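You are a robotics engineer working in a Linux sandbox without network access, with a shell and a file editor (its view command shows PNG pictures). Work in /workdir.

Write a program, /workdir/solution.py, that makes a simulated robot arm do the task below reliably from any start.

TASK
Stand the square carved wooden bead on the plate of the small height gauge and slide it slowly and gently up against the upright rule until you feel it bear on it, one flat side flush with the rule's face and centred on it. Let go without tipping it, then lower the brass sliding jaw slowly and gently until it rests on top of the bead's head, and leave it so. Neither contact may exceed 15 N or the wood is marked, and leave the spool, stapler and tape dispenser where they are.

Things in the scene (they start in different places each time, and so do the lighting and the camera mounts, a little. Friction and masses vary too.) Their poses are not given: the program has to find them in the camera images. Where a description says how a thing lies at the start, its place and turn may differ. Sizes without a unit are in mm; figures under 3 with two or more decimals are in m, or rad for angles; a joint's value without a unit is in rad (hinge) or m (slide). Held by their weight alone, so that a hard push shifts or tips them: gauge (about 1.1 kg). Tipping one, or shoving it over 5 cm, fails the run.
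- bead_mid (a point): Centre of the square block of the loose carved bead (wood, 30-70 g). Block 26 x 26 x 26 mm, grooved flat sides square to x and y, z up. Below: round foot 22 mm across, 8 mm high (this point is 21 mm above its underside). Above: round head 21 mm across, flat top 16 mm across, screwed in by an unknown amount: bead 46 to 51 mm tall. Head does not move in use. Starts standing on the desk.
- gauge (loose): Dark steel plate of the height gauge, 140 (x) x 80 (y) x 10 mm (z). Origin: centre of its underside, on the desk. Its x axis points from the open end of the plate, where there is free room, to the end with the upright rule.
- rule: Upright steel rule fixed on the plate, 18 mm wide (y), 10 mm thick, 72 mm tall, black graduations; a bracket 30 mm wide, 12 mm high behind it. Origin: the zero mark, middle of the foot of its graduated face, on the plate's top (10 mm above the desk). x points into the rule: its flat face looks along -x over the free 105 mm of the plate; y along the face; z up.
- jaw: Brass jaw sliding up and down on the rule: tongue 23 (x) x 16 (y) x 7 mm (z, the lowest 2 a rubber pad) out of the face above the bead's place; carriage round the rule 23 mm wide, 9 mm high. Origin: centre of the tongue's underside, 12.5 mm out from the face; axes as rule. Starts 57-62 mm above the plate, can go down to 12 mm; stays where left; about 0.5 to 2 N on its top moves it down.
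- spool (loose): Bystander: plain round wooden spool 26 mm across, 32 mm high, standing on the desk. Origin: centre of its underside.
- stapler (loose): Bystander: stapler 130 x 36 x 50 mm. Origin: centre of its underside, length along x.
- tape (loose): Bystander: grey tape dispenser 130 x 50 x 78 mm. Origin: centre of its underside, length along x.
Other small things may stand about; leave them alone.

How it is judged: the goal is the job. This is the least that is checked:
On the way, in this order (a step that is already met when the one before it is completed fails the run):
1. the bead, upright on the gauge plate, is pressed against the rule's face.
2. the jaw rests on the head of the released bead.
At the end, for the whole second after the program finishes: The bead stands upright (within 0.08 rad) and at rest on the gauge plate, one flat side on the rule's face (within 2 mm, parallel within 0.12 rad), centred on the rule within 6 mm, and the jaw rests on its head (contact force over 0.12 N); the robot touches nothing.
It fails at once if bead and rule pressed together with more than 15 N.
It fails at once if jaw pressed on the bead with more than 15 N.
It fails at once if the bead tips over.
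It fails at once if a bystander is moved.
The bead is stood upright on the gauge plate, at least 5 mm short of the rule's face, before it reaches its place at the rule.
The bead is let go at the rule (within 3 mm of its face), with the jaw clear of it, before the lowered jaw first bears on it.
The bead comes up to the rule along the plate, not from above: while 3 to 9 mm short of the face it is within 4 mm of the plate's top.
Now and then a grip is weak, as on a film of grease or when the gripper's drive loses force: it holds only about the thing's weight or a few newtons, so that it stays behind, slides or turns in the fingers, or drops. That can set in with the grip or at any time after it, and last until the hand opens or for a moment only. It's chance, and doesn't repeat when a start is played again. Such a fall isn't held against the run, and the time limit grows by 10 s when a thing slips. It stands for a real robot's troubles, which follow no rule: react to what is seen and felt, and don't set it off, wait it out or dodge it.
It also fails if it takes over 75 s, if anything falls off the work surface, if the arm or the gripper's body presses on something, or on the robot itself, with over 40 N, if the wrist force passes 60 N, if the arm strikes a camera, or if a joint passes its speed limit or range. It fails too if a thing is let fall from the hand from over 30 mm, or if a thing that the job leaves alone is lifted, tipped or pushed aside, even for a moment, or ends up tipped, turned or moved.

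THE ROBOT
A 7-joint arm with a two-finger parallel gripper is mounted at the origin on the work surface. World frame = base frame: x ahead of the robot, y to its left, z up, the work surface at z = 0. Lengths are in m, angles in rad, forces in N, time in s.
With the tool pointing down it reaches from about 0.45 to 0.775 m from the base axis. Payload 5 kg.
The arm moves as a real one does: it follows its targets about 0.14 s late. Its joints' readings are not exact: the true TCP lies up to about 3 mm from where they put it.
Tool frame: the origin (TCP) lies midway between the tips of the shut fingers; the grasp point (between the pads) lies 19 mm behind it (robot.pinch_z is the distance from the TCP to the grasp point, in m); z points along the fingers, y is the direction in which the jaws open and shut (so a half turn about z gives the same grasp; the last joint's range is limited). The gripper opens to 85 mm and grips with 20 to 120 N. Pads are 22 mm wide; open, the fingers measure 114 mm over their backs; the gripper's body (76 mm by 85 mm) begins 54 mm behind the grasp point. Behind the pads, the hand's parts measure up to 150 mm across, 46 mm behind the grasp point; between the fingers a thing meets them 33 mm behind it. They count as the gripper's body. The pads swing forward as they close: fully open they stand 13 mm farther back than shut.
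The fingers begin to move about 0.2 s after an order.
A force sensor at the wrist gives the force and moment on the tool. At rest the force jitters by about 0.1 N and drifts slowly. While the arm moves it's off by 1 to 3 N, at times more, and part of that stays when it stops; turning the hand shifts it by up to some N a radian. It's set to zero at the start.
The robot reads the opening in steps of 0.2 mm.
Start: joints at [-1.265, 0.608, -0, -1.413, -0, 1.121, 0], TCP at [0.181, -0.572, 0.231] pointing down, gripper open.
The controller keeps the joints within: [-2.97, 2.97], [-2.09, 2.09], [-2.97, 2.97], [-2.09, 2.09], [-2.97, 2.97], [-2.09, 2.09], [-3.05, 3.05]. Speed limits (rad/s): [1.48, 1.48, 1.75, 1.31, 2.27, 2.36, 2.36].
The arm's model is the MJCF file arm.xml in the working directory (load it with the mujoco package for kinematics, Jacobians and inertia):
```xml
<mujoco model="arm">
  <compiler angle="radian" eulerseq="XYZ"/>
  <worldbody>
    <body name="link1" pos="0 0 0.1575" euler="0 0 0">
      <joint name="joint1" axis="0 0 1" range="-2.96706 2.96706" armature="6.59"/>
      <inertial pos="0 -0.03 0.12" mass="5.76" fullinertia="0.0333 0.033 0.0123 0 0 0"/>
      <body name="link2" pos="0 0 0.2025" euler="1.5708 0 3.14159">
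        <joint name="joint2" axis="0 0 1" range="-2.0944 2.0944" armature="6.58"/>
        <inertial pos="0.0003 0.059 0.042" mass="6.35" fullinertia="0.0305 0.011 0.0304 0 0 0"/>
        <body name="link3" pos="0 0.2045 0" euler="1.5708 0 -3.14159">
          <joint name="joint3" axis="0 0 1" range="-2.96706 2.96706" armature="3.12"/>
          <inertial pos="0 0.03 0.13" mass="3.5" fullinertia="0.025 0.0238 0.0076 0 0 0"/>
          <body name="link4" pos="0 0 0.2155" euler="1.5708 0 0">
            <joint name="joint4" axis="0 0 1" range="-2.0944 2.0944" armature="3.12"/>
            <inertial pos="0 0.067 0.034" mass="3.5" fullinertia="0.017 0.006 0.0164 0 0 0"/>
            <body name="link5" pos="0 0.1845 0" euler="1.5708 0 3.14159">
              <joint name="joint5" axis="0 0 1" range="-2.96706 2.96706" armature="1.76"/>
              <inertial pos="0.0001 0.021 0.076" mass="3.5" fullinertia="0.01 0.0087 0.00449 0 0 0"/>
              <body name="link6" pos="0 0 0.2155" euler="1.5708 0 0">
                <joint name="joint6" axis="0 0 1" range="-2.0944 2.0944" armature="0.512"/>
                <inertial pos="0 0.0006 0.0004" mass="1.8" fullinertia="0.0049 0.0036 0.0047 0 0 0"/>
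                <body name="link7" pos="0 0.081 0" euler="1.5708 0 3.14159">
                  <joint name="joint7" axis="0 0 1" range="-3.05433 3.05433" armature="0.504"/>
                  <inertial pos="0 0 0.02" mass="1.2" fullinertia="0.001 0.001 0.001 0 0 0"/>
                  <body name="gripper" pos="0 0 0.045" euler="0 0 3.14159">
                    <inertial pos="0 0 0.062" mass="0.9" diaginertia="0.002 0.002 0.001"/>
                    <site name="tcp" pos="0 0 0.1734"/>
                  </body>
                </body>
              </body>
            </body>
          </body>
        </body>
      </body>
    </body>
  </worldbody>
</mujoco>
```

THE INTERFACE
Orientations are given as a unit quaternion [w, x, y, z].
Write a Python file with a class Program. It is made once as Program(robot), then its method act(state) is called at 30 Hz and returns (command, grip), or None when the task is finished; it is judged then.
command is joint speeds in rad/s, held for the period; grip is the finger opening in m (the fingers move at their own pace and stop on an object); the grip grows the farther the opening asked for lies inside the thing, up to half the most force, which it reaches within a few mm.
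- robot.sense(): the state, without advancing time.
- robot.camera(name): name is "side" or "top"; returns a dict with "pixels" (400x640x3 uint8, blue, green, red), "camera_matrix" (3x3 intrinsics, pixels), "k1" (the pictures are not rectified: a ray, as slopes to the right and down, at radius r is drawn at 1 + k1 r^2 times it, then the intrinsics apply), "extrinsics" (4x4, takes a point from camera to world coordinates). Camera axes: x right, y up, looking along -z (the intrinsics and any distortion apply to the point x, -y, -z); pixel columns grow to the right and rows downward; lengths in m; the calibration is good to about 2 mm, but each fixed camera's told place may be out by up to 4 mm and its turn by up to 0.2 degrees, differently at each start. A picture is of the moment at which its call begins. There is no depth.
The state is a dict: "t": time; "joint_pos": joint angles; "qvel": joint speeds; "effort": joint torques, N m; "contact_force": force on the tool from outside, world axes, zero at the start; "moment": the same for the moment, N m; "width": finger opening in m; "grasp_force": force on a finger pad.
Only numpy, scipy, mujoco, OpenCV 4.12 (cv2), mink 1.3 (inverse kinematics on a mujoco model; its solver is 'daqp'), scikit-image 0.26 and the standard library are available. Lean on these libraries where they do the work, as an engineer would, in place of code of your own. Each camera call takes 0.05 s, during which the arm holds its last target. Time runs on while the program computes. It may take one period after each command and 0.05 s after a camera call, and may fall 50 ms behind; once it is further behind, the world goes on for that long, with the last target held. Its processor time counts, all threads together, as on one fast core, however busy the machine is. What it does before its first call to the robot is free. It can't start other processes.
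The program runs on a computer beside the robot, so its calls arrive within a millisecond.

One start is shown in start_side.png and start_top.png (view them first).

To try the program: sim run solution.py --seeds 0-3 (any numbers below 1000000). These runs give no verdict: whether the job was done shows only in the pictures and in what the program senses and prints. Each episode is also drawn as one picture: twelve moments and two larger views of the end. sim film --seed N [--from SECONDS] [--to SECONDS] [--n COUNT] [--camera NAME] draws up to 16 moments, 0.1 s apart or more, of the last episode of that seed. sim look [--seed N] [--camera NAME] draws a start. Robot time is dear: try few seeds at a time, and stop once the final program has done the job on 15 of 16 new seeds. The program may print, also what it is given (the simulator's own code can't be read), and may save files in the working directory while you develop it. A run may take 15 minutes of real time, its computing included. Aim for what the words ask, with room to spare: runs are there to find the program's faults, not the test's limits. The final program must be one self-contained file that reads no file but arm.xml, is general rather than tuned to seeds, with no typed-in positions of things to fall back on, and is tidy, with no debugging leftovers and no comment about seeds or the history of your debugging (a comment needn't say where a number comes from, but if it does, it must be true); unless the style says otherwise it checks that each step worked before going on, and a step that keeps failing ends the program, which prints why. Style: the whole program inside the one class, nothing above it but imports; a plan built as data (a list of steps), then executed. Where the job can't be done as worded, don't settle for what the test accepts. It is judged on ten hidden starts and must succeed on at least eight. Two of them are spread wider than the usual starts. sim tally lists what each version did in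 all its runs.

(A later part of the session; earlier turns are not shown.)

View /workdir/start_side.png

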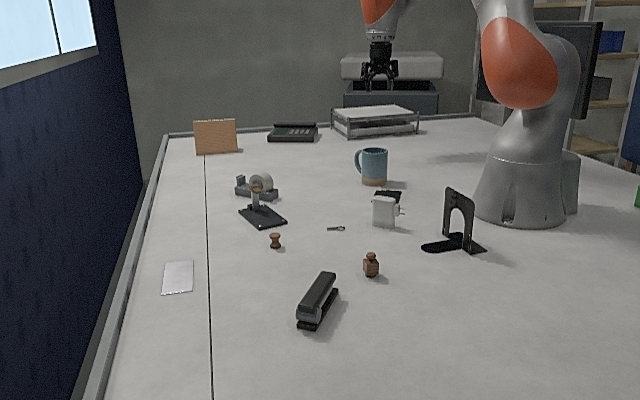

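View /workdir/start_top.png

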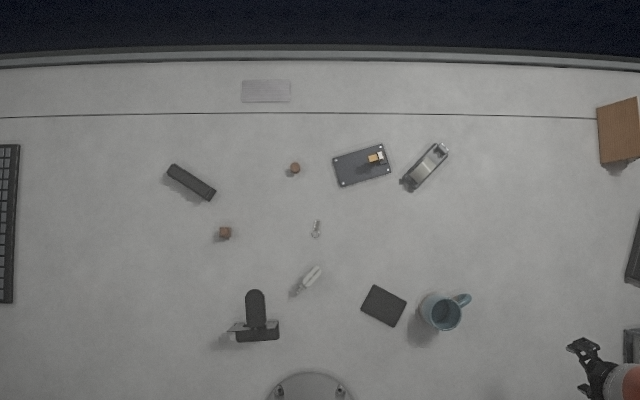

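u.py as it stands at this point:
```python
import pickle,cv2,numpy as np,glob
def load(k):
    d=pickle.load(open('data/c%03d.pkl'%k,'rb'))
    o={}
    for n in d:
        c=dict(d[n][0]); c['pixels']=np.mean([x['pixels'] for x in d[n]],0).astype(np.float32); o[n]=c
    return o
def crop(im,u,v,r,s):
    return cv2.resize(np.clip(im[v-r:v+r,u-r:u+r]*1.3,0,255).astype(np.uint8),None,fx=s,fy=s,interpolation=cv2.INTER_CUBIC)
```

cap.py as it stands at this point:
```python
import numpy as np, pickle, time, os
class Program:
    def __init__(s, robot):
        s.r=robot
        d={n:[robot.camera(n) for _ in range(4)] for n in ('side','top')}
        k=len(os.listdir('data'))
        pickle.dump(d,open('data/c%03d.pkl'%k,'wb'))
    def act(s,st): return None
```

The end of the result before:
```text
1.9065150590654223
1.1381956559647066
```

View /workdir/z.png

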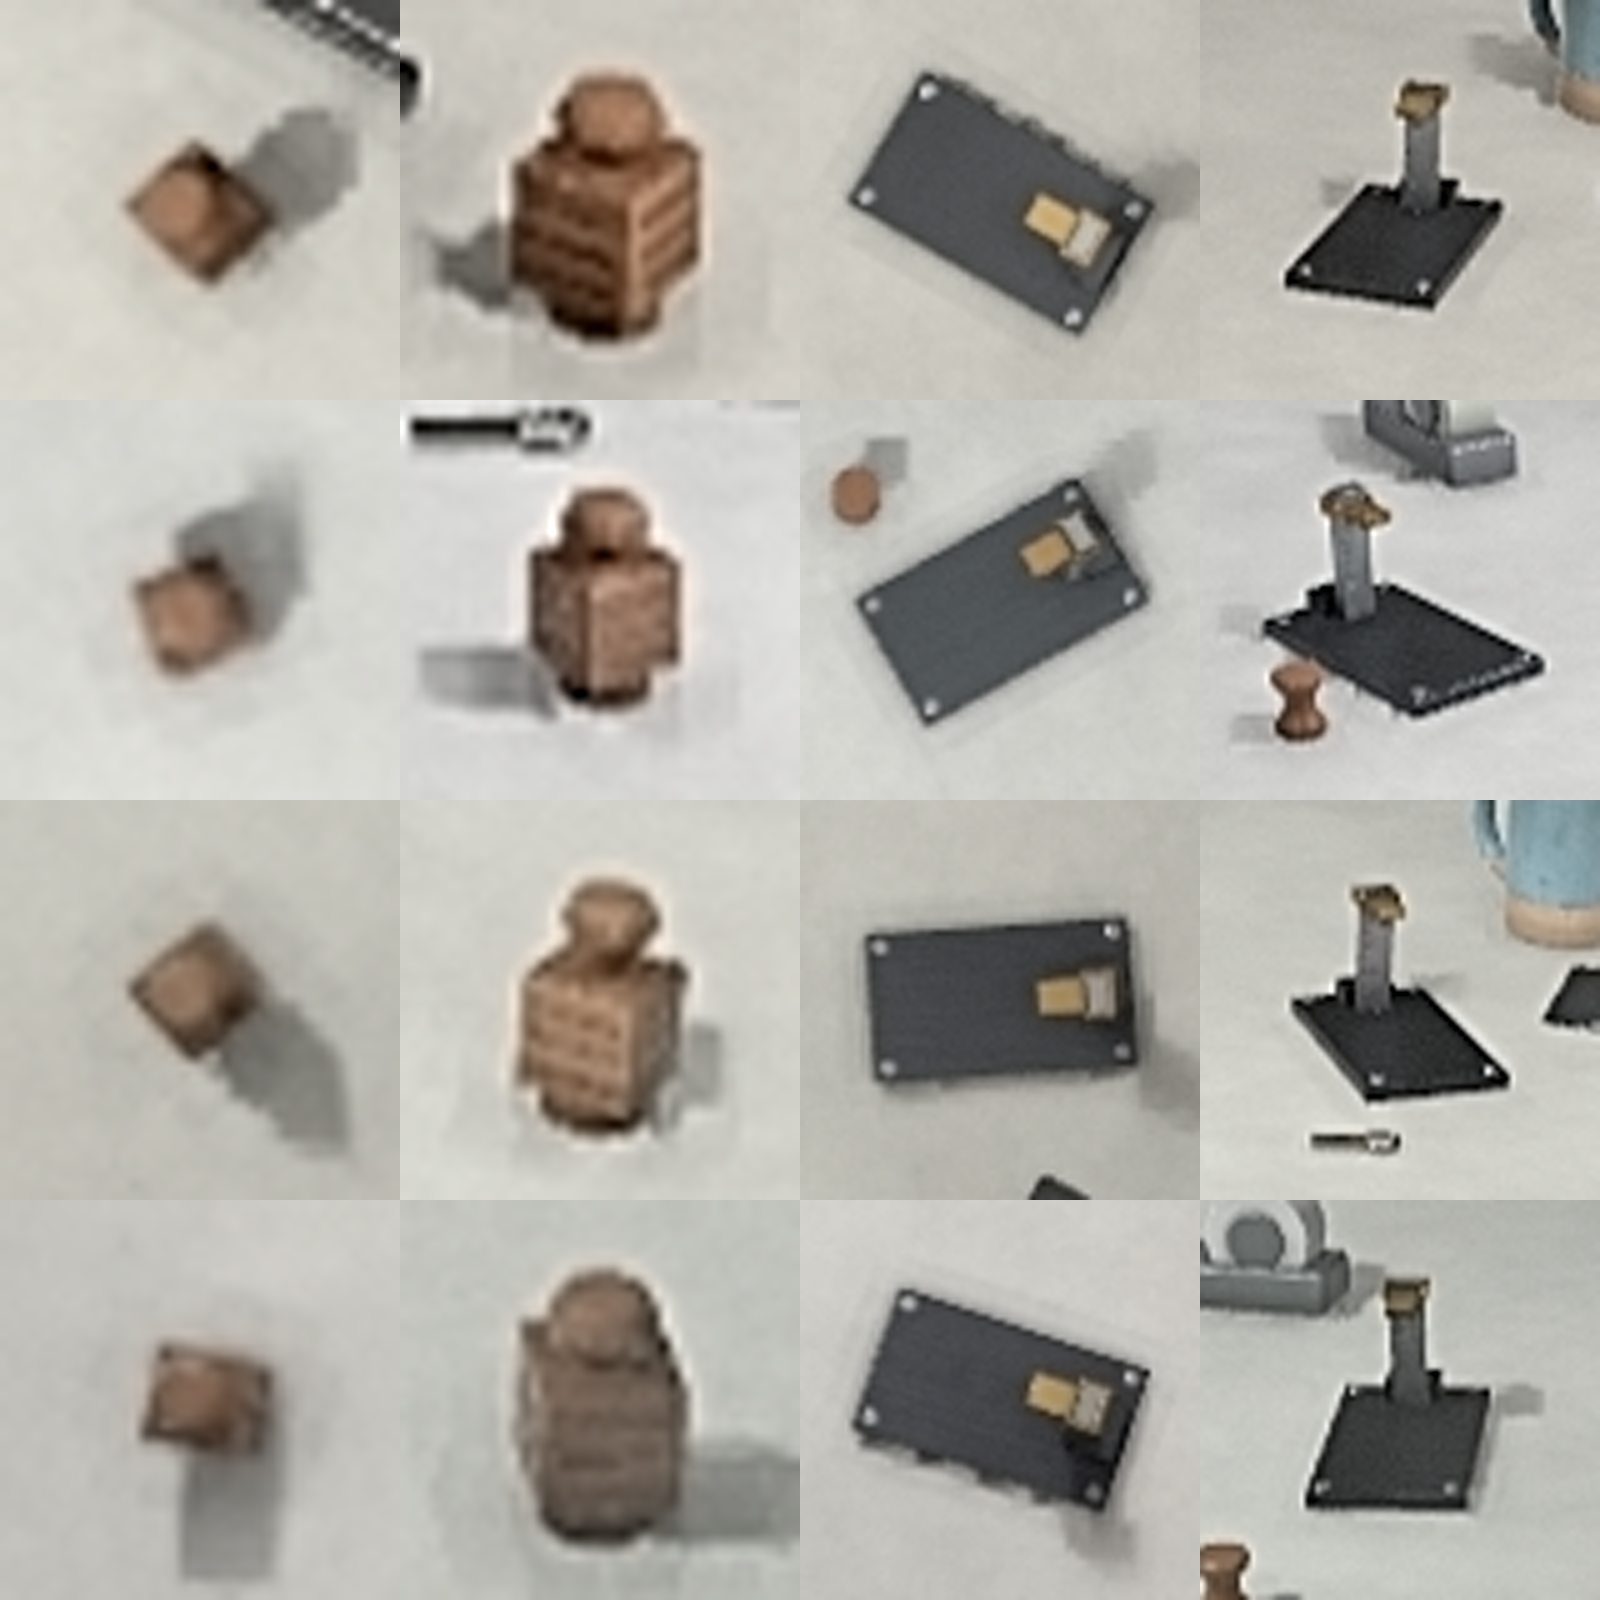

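```bash
cd /workdir; cat > z.py <<'E'
from u import *
P={0:[(197,190),(332,286),(353,235),(343,200)],1:[(267,227),(354,238),(341,167),(272,208)],4:[(238,270),(423,260),(373,244),(349,202)],7:[(188,230),(392,287),(355,203),(302,198)]}
rows=[]
for k,p in P.items():
    d=load(k); row=[]
    for n,q,r in (('top',p[0],20),('side',p[1],20),('top',p[2],40)):
        im=d[n]['pixels'][q[1]-r:q[1]+r,q[0]-r:q[0]+r]
        w=np.median(im.reshape(-1,3),0); im=im/w
        c=im[...,2]-im[...,0]
        print(k,n,w,c.max(),(c/im.mean(2)).max())
        for a in (c*2+.2,c/im.mean(2)*.9+.2):
            row.append(cv2.resize(np.clip(a*255,0,255).astype(np.uint8),(320,320),interpolation=cv2.INTER_NEAREST))
    rows.append(np.hstack(row))
cv2.imwrite('z.png',np.vstack(rows))
from skimage.morphology import remove_small_objects
from scipy import ndimage as ni
rows=[]
for k in (1,5,8,10):
    d=load(k);row=[]
    for n in ('top','side'):
        g=np.log(cv2.GaussianBlur(d[n]['pixels'],(0,0),.8).mean(2)+10)
        e=np.hypot(cv2.Sobel(g,cv2.CV_32F,1,0),cv2.Sobel(g,cv2.CV_32F,0,1))/8
        m=ni.binary_fill_holes(cv2.morphologyEx((e>.02).astype(np.uint8),cv2.MORPH_CLOSE,np.ones((5,5)))) if 0 else cv2.morphologyEx((e>.02).astype(np.uint8),cv2.MORPH_CLOSE,np.ones((5,5)))>0
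        o=d[n]['pixels'].copy(); o[m,2]=255; row.append(o)
    rows.append(np.hstack(row))
cv2.imwrite('z2.png',np.vstack(rows))
E
python3 z.py
```

View /workdir/z.png

View /workdir/z2.png

```text
0 top [151.25 158.75 160.5 ] 0.29871523 2.6027946
0 side [142.5  149.75 152.5 ] 0.33304572 2.5568068
0 top [142.   149.25 150.5 ] 0.4126386 0.50050527
1 top [161.   164.75 164.75] 0.27538434 0.68886244
1 side [163.25 164.5  164.75] 0.26809382 3.0
1 top [150.75  154.375 154.25 ] 0.37169635 0.55336624
4 top [139.75 146.5  147.5 ] 0.23941058 0.67691517
4 side [153.25 159.5  159.75] 0.27076873 1.9628042
4 top [132.5  139.25 140.  ] 0.3755728 0.5176291
7 top [143.75 147.75 149.  ] 0.22915667 0.50880885
7 side [140.25 145.25 144.25] 0.2111203 0.49348846
7 top [144.75 149.   150.25] 0.36513984 0.65395755
[ WARN:0@2.370] global loadsave.cpp:1063 imwrite_ Unsupported depth image for selected encoder is fallbacked to CV_8U.
```

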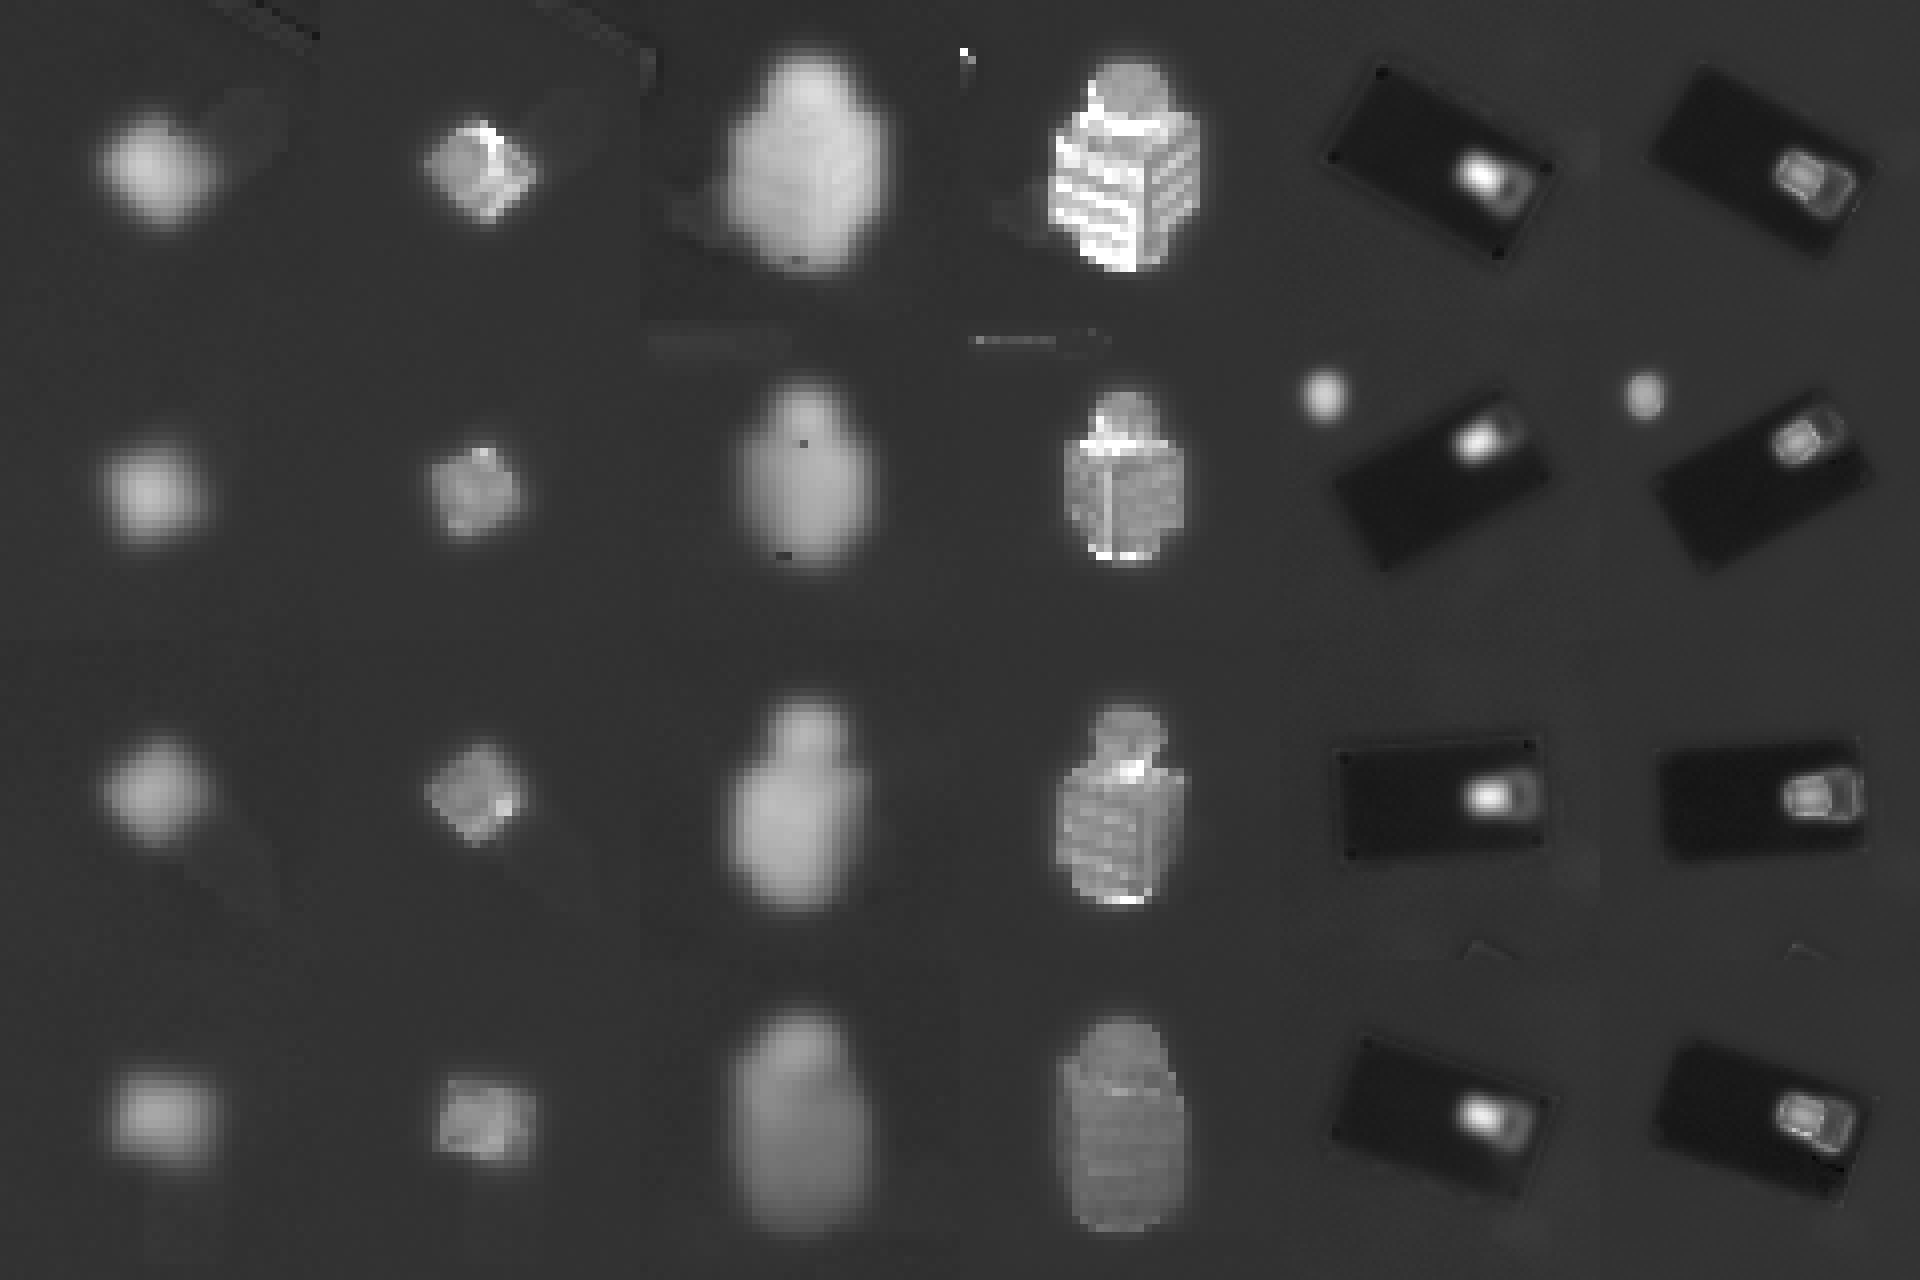

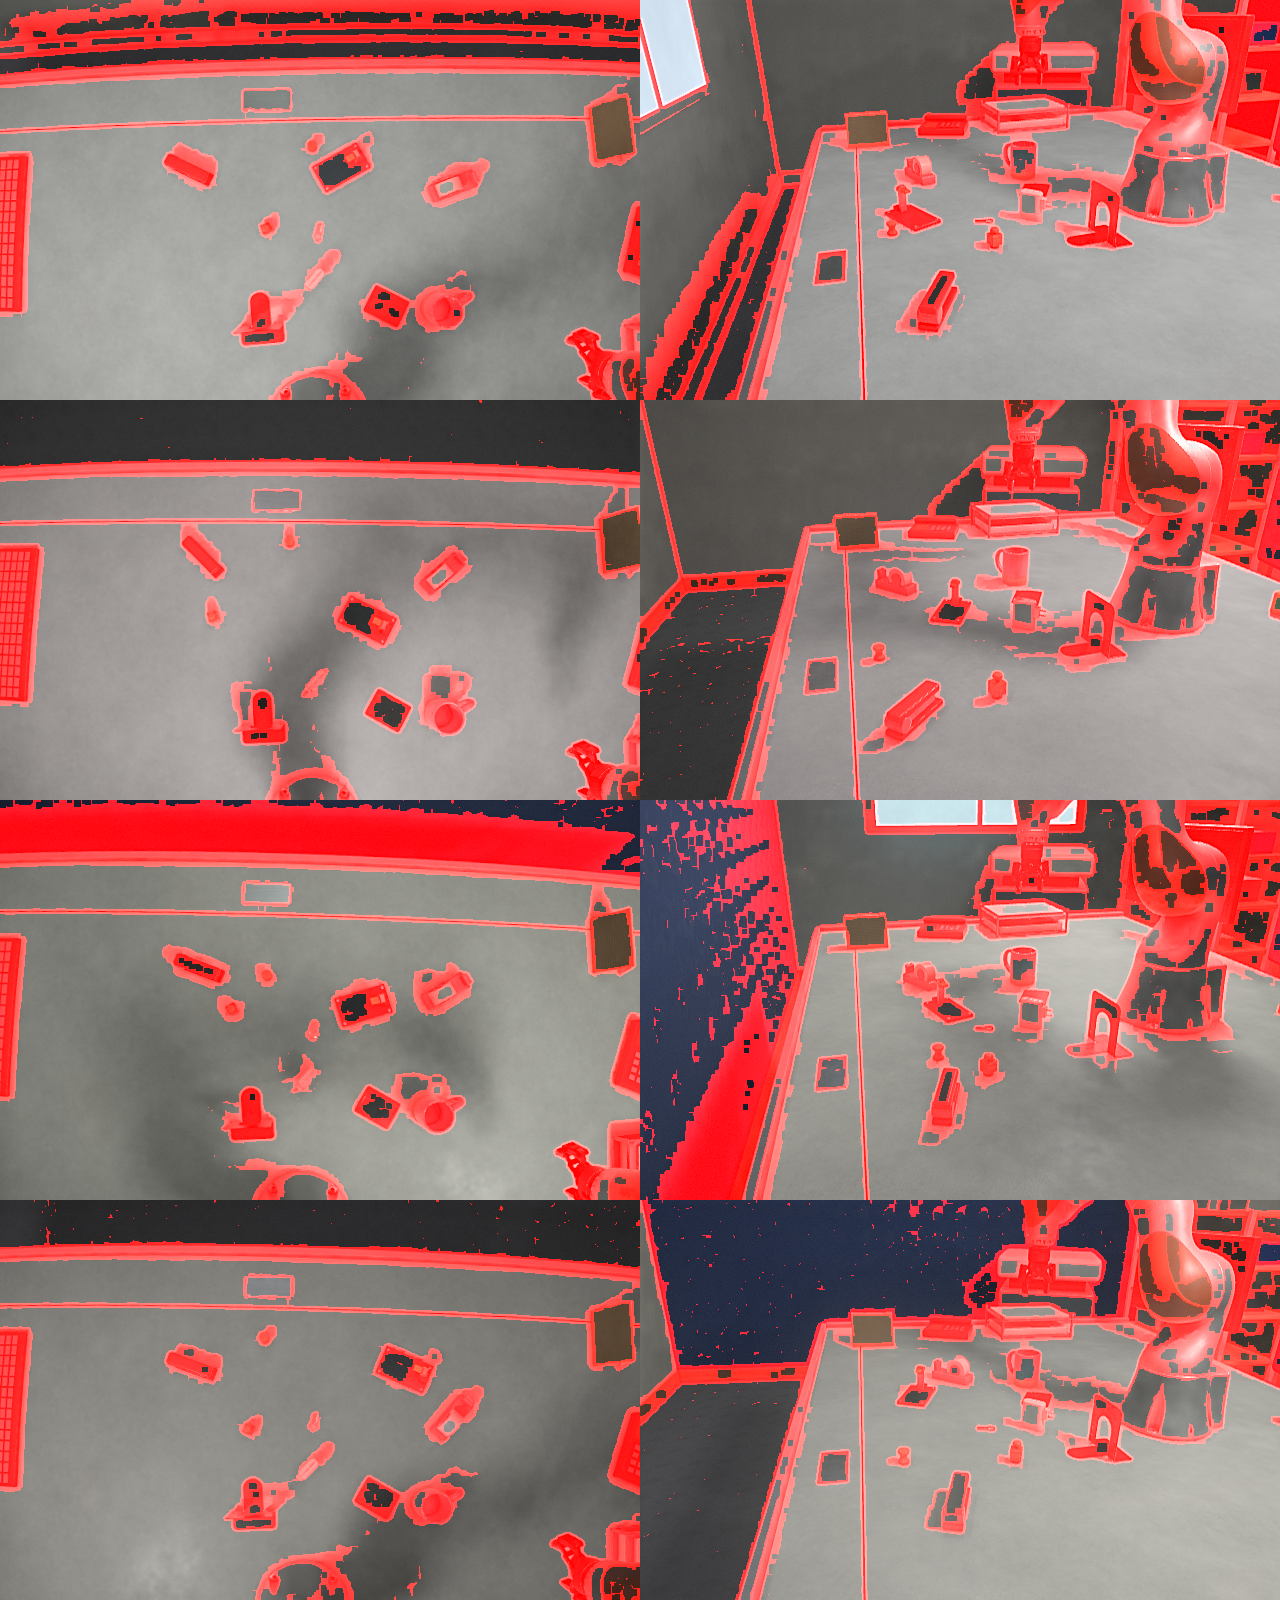

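```bash
cd /workdir; cat > p_head.py <<'E'
import itertools

import cv2
import mink
import mujoco
import numpy as np
from scipy.optimize import least_squares
from scipy.spatial import cKDTree
from scipy.spatial.transform import Rotation, Slerp
from skimage.morphology import remove_small_holes


class Program:
E
cat > p_vis.py <<'E'
    # ------------------------------------------------------------------ geometry

    @staticmethod
    def frame(xyz=(0, 0, 0), yaw=0.0, pitch=0.0):
        """A 4x4 pose: turned by yaw about z, then by pitch about its own y."""
        cy, sy, cp, sp = np.cos(yaw), np.sin(yaw), np.cos(pitch), np.sin(pitch)
        return np.array([[cy * cp, -sy, cy * sp, xyz[0]],
                         [sy * cp, cy, sy * sp, xyz[1]],
                         [-sp, 0, cp, xyz[2]],
                         [0, 0, 0, 1.0]])

    @staticmethod
    def apply(pose, points):
        return np.asarray(points) @ pose[:3, :3].T + pose[:3, 3]

    @staticmethod
    def shifted(pose, offset):
        out = pose.copy()
        out[:3, 3] += offset
        return out

    @staticmethod
    def box(x, y, z):
        """The six faces of a box with the given ranges (mm), as (corners, outward normal)."""
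        corners = np.array(list(itertools.product(x, y, z))) / 1000
        return [(corners[corners[:, axis] == span[end] / 1000], np.eye(3)[axis] * (2 * end - 1))
                for axis, span in enumerate((x, y, z)) for end in (0, 1)]

    @staticmethod
    def turned(*rings, centre=(0, 0)):
        """A convex solid of revolution through rings of (height, radius) in mm."""
        angle = np.linspace(0, 2 * np.pi, 12, endpoint=False)
        points = [np.c_[centre[0] + r * np.cos(angle), centre[1] + r * np.sin(angle), np.full(12, z)]
                  for z, r in rings]
        return [(np.vstack(points) / 1000, None)]

    def build_shapes(self):
        """Outlines for the picture fits, as convex patches listed from the bottom up."""
        self.bead_shape = (self.turned((-21, 11), (-13, 11))
                           + self.box((-13, 13), (-13, 13), (-13, 13))
                           + self.turned((14, 5), (20, 10.5), (24, 10.5), (27.5, 8)))
        screws = [self.turned((1, 3.5), centre=(x, y))[0] for x in (-98, 28) for y in (-33, 33)]
        self.plate_shape = (self.box((-105, 35), (-40, 40), (-10, 0)) + screws
                            + self.box((10, 22), (-15, 15), (0, 12))
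                            + self.box((0, 10), (-9, 9), (0, 60)))
        self.jaw_shape = (self.box((-2.5, 12.5), (-11.5, 11.5), (60, 69))
                          + self.box((-24, -2.5), (-8, 8), (60, 67))
                          + self.box((0, 10), (-9, 9), (69, 72)))

    # ------------------------------------------------------------------ pictures

    def photograph(self, name, shots=1):
        """A view: calibration, plus brightness and warmth (red less blue) relative to the desk."""
        frames = [self.robot.camera(name) for _ in range(shots)]
        pixels = np.mean([f["pixels"] for f in frames], axis=0, dtype=np.float32)
        pixels /= np.median(pixels[200::4, 160:480:4].reshape(-1, 3), axis=0)
        return {"K": frames[0]["camera_matrix"], "k1": frames[0]["k1"], "pose": frames[0]["extrinsics"],
                "shift": self.image_shift[name],
                "light": pixels @ np.float32([0.114, 0.587, 0.299]),
                "warm": pixels[..., 2] - pixels[..., 0]}

    @staticmethod
    def project(view, points):
        local = (points - view["pose"][:3, 3]) @ view["pose"][:3, :3]
        slope = local[..., :2] / local[..., 2:] * (-1, 1)
        slope *= 1 + view["k1"] * np.sum(slope ** 2, axis=-1, keepdims=True)
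        return slope * np.diag(view["K"])[:2] + view["K"][:2, 2] + view["shift"]

    @staticmethod
    def unproject(view, pixel, height):
        """The point at the given height that is drawn at this pixel."""
        drawn = np.float64([[pixel - view["shift"]]])
        u, v = cv2.undistortPoints(drawn, view["K"], np.array([view["k1"], 0, 0, 0])).ravel()
        eye, ray = view["pose"][:3, 3], view["pose"][:3, :3] @ (u, -v, -1)
        return eye + ray * (height - eye[2]) / ray[2]

    def sample(self, view, image, points):
        """The image's values at the pixels where world points are drawn."""
        u, v = np.moveaxis(np.rint(self.project(view, points)).astype(int), -1, 0)
        return image[v.clip(0, image.shape[0] - 1), u.clip(0, image.shape[1] - 1)]

    @staticmethod
    def warm_spots(view):
        """Pixel centres of the small wood- or brass-coloured patches."""
        _, _, stats, centres = cv2.connectedComponentsWithStats(np.uint8(view["warm"] > 0.08))
        return [c for c, area in zip(centres, stats[:, cv2.CC_STAT_AREA]) if 20 < area < 500]

    def coverage(self, view, grid, solids):
        """How much of each pixel of the grid each patch covers; later solids hide earlier ones."""
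        layers = []
        for shape, pose in solids:
            eye = (view["pose"][:3, 3] - pose[:3, 3]) @ pose[:3, :3]
            for points, normal in shape if eye[2] > 0 else shape[::-1]:
                if normal is not None and normal @ (eye - points[0]) <= 0:
                    continue
                hull = cv2.convexHull(np.float32(self.project(view, self.apply(pose, points))))[:, 0]
                edge = np.roll(hull, -1, axis=0) - hull
                inward = edge[:, ::-1] * np.float32((-1, 1)) / (np.hypot(*edge.T)[:, None] + 1e-9)
                depth = (inward @ grid - np.sum(inward * hull, axis=1)[:, None]).min(axis=0)
                layers.append((np.clip(0.5 + depth / 1.2, 0, 1), normal is not None, id(shape)))
        return layers
E
echo
```

```bash
cd /workdir; python3 - <<'E'
s=open('p_vis.py').read()
s=s[:s.index('    def coverage(')]
s+='''    def window(self, view, points, margin=4):
        """The part of a view round some world points."""
        pixels = self.project(view, points)
        size = view["light"].shape[::-1]
        low = np.clip(pixels.min(axis=0).astype(int) - margin, 0, np.subtract(size, 8))
        high = np.clip(pixels.max(axis=0).astype(int) + margin + 2, low + 8, size)
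        rows, cols = slice(low[1], high[1]), slice(low[0], high[0])
        grid = np.float32(np.mgrid[rows, cols][::-1].reshape(2, -1))
        return dict(view, grid=grid, light=view["light"][rows, cols], warm=view["warm"][rows, cols])

    def coverage(self, window, solids):
        """The share of each pixel taken by each visible patch; later solids hide earlier ones."""
        layers, owners = [], []
        for owner, (shape, pose) in enumerate(solids):
            eye = (window["pose"][:3, 3] - pose[:3, 3]) @ pose[:3, :3]
            patches = [points for points, normal in (shape if eye[2] > 0 else shape[::-1])
                       if normal is None or normal @ (eye - points[0]) > 0]
            pixels = np.float32(self.project(window, self.apply(pose, np.vstack(patches))))
            for outline in np.split(pixels, np.cumsum([len(p) for p in patches[:-1]], dtype=int)):
                hull = cv2.convexHull(outline)[:, 0]
                edge = np.diff(hull, axis=0, append=hull[:1])
                inward = edge[:, ::-1] * np.float32((-1, 1)) / (np.hypot(*edge.T)[:, None] + 1e-9)
                layers.append((inward @ window["grid"] - (inward * hull).sum(axis=1)[:, None]).min(axis=0))
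                owners.append(owner)
        cover = np.clip(0.5 + np.array(layers) / 1.3, 0, 1)
        cover[:-1] *= np.cumprod(1 - cover[:0:-1], axis=0)[::-1]
        return cover, np.array(owners)

    def mismatch(self, window, solids):
        """Picture less model, each patch taking the shade that suits it best.

        Brightness is sharp but includes shadows; warmth is free of shadows but blurred.
        """
        cover, owners = self.coverage(window, solids)
        count, size = len(cover), window["light"].shape
        sharp = np.vstack([cover] + [cover[owners == k].sum(axis=0) for k in range(len(solids))]).T
        soft = cv2.GaussianBlur(np.ascontiguousarray(sharp).reshape(*size, -1), (0, 0), 1.4)
        errors = []
        for basis, image, noise in ((sharp, window["light"], 0.1), (soft, window["warm"], 0.012)):
            basis = np.c_[basis.reshape(image.size, -1), np.ones(image.size)]
            ridge = np.diag(np.where(np.arange(basis.shape[1]) < count, 0.7, 1e-3))
            shades = np.linalg.solve(basis.T @ basis + ridge, basis.T @ image.ravel())
            errors.append((basis @ shades - image.ravel()) / noise)
        return np.concatenate(errors)

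    @staticmethod
    def refine(residuals, start, steps=12):
        """Robust least squares on unknowns scaled so that 1 is a small change (a mm or so)."""
        def jacobian(x):
            base = residuals(x)
            return np.transpose([(residuals(x + 0.05 * e) - base) / 0.05 for e in np.eye(len(x))])

        fit = least_squares(residuals, np.array(start, float), jacobian, loss="soft_l1",
                            ftol=2e-3, max_nfev=steps, x_scale=3.0)
        return fit.x, fit.cost

    # ------------------------------------------------------------------ finding things

    def gauge_solids(self, rule, jaw_drop=0.0):
        return [(self.plate_shape, rule), (self.jaw_shape, self.shifted(rule, (0, 0, -jaw_drop)))]

    def spot_gauge(self, top):
        """A rough pose of the rule: the brass spot with a dark plate of the right size under it."""
        inside = np.array([(x, y, 0) for x in np.linspace(-0.098, -0.045, 6) for y in np.linspace(-0.03, 0.03, 5)])
        around = np.array([(x, y, 0) for x in np.linspace(-0.1, 0.03, 8) for y in (-0.052, 0.052)]
                          + [(-0.117, y, 0) for y in np.linspace(-0.03, 0.03, 5)])
        best, best_score = None, 0.25
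        for pixel in self.warm_spots(top):
            tongue = self.unproject(top, pixel, self.PLATE_TOP + 0.066)
            for yaw in np.linspace(-np.pi, np.pi, 72, endpoint=False):
                rule = self.frame((*tongue[:2], self.PLATE_TOP), yaw) @ self.frame((0.010, 0, 0))
                dark, pale = (self.sample(top, top["light"], self.apply(rule, p)) for p in (inside, around))
                score = (pale.mean() - dark.mean() - dark.std()) / np.median(pale)
                if score > best_score:
                    best, best_score = rule, score
        return best

    def fit_gauge(self, top, side, guess):
        """The rule's pose from above; the side picture is then shifted to agree with it."""
        extent = self.apply(guess, np.vstack([p for p, _ in self.plate_shape + self.jaw_shape]))
        above, beside = self.window(top, extent), self.window(side, extent)

        def pose(x):
            return guess @ self.frame((x[0] / 1000, x[1] / 1000, 0), x[2] / 70)

        x, _ = self.refine(lambda x: self.mismatch(above, self.gauge_solids(pose(x))), (0, 0, 0))
        rule = pose(x)
        x, _ = self.refine(lambda x: self.mismatch(dict(beside, shift=side["shift"] + x / 2),
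                                                   self.gauge_solids(rule)), (0, 0))
        side["shift"] += x / 2
        return rule
'''
open('p_vis.py','w').write(s)
E
cat > t1.py <<'E'
import time,sys,pickle
src=open('p_head.py').read()+"    PLATE_TOP=0.01\n"+open('p_vis.py').read()
exec(src)
class Fake:
    def __init__(s,k): s.d=pickle.load(open('data/c%03d.pkl'%k,'rb')); s.i=0
    def camera(s,n): s.i+=1; return s.d[n][s.i%4]
def tile(P,w,solids,z=4,S=300):
    im=np.clip(np.dstack([w['light']-w['warm']*.6,w['light']-w['warm']*.1,w['light']+w['warm']*.4])*200,0,255).astype(np.uint8)
    z=S/max(im.shape[:2]); im=cv2.resize(im,None,fx=z,fy=z,interpolation=cv2.INTER_CUBIC)
    o=w['grid'][:,0]
    for sh,T in solids:
        eye=(w['pose'][:3,3]-T[:3,3])@T[:3,:3]
        for p,n in sh:
            if n is not None and n@(eye-p[0])<0: continue
            h=cv2.convexHull(np.float32((P.project(w,P.apply(T,p))-o+.5)*z-.5))
            cv2.polylines(im,[np.int32(h)],True,(0,255,0),1)
    out=np.zeros((S,S,3),np.uint8); out[:im.shape[0],:im.shape[1]]=im[:S,:S]; return out
if __name__=='__main__':
  T=[]
  for k in range(16):
    P=Program(); P.robot=Fake(k); P.image_shift={'top':np.zeros(2),'side':np.zeros(2)}; P.build_shapes()
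    t=time.process_time()
    top,side=P.photograph('top',2),P.photograph('side',2)
    g=P.spot_gauge(top); t1=time.process_time()
    r=P.fit_gauge(top,side,g)
    print(k,r[:2,3].round(4),np.degrees(np.arctan2(r[1,0],r[0,0])).round(1),((r-g)[:2,3]*1e3).round(1),side['shift'].round(2),round(t1-t,2),round(time.process_time()-t1,2),[P.unproject(top,p,.03).round(3)[:2] for p in P.warm_spots(top)])
    ext=P.apply(r,np.vstack([p for p,_ in P.plate_shape+P.jaw_shape]))
    T+=[tile(P,P.window(v,ext),P.gauge_solids(r),S=400) for v in (top,side)]
  cv2.imwrite('z.png',np.vstack([np.hstack(T[i:i+4]) for i in range(0,16,4)]))
E
python3 t1.py
```

View /workdir/z.png

```text
0 [ 0.4623 -0.1436] -120.6 [ 0.7 -1. ] [1.62 0.33] 0.19 0.66 [array([0.723, 0.103]), array([0.595, 0.293]), array([ 0.469, -0.139])]
1 [ 0.6774 -0.1057] -61.7 [ 1.9 -1. ] [-1.77 -0.26] 0.17 0.4 [array([0.715, 0.003]), array([ 0.682, -0.099]), array([0.497, 0.127])]
2 [ 0.4216 -0.2668] -115.5 [2.7 3.3] [0.05 1.48] 0.16 0.64 [array([0.692, 0.117]), array([0.526, 0.266]), array([ 0.424, -0.272])]
3 [ 0.6205 -0.2563] -103.6 [-0.7 -1.8] [-0.68  0.32] 0.19 0.41 [array([0.684, 0.105]), array([ 0.631, -0.255]), array([0.551, 0.257])]
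4 [ 0.442 -0.178] -84.7 [-0.9 -1.9] [ 0.61 -0.61] 0.15 0.53 [array([0.721, 0.05 ]), array([ 0.442, -0.173]), array([0.366, 0.211])]
5 [ 0.5094 -0.1647] -116.3 [-0.7 -1.8] [-1.72  1.55] 0.15 0.42 [array([0.732, 0.076]), array([0.526, 0.274]), array([ 0.519, -0.159])]
6 [ 0.5283 -0.1025] -98.1 [3.1 0.5] [0.08 0.01] 0.16 0.46 [array([0.72 , 0.005]), array([0.56 , 0.223]), array([ 0.531, -0.096])]
7 [ 0.5546 -0.1282] -106.8 [-0.3  2.8] [-0.84 -0.04] 0.22 0.53 [array([0.672, 0.06 ]), array([ 0.563, -0.126]), array([0.479, 0.337]), array([ 0.085, -0.858])]
8 [ 0.5697 -0.1823] -72.0 [ 1.6 -1.9] [ 0.22 -0.99] 0.17 0.42 [array([0.629, 0.107]), array([ 0.571, -0.178]), array([0.537, 0.195])]
9 [ 0.5042 -0.2286] -72.6 [ 0.  -2.3] [-0.04  1.97] 0.18 0.52 [array([0.674, 0.071]), array([0.598, 0.261]), array([ 0.504, -0.225])]
10 [ 0.6254 -0.2914] -112.2 [ 1.2 -1.1] [0.19 1.36] 0.16 0.45 [array([0.709, 0.122]), array([ 0.636, -0.292]), array([0.465, 0.156])]
11 [ 0.4028 -0.179 ] -119.7 [ 0.1 -2.5] [-2.6  -0.16] 0.17 0.66 [array([0.672, 0.099]), array([ 0.408, -0.175]), array([0.401, 0.319])]
12 [ 0.5838 -0.0779] -110.1 [1.6 4.9] [-1.38 -0.55] 0.19 0.68 [array([0.666, 0.143]), array([ 0.591, -0.076]), array([0.585, 0.123])]
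13 [ 0.5138 -0.1183] -104.8 [-0.9 -1.2] [ 1.37 -0.99] 0.18 0.51 [array([0.743, 0.132]), array([ 0.519, -0.111]), array([0.486, 0.366])]
14 [ 0.6973 -0.1249] -66.8 [-0.5  3. ] [-1.73 -0.35] 0.17 0.51 [array([0.701, 0.118]), array([ 0.704, -0.123]), array([0.62 , 0.112])]
15 [ 0.4941 -0.0891] -118.5 [ 1.  -1.2] [1.06 0.68] 0.17 0.56 [array([0.66 , 0.108]), array([0.545, 0.073]), array([ 0.502, -0.083])]
```

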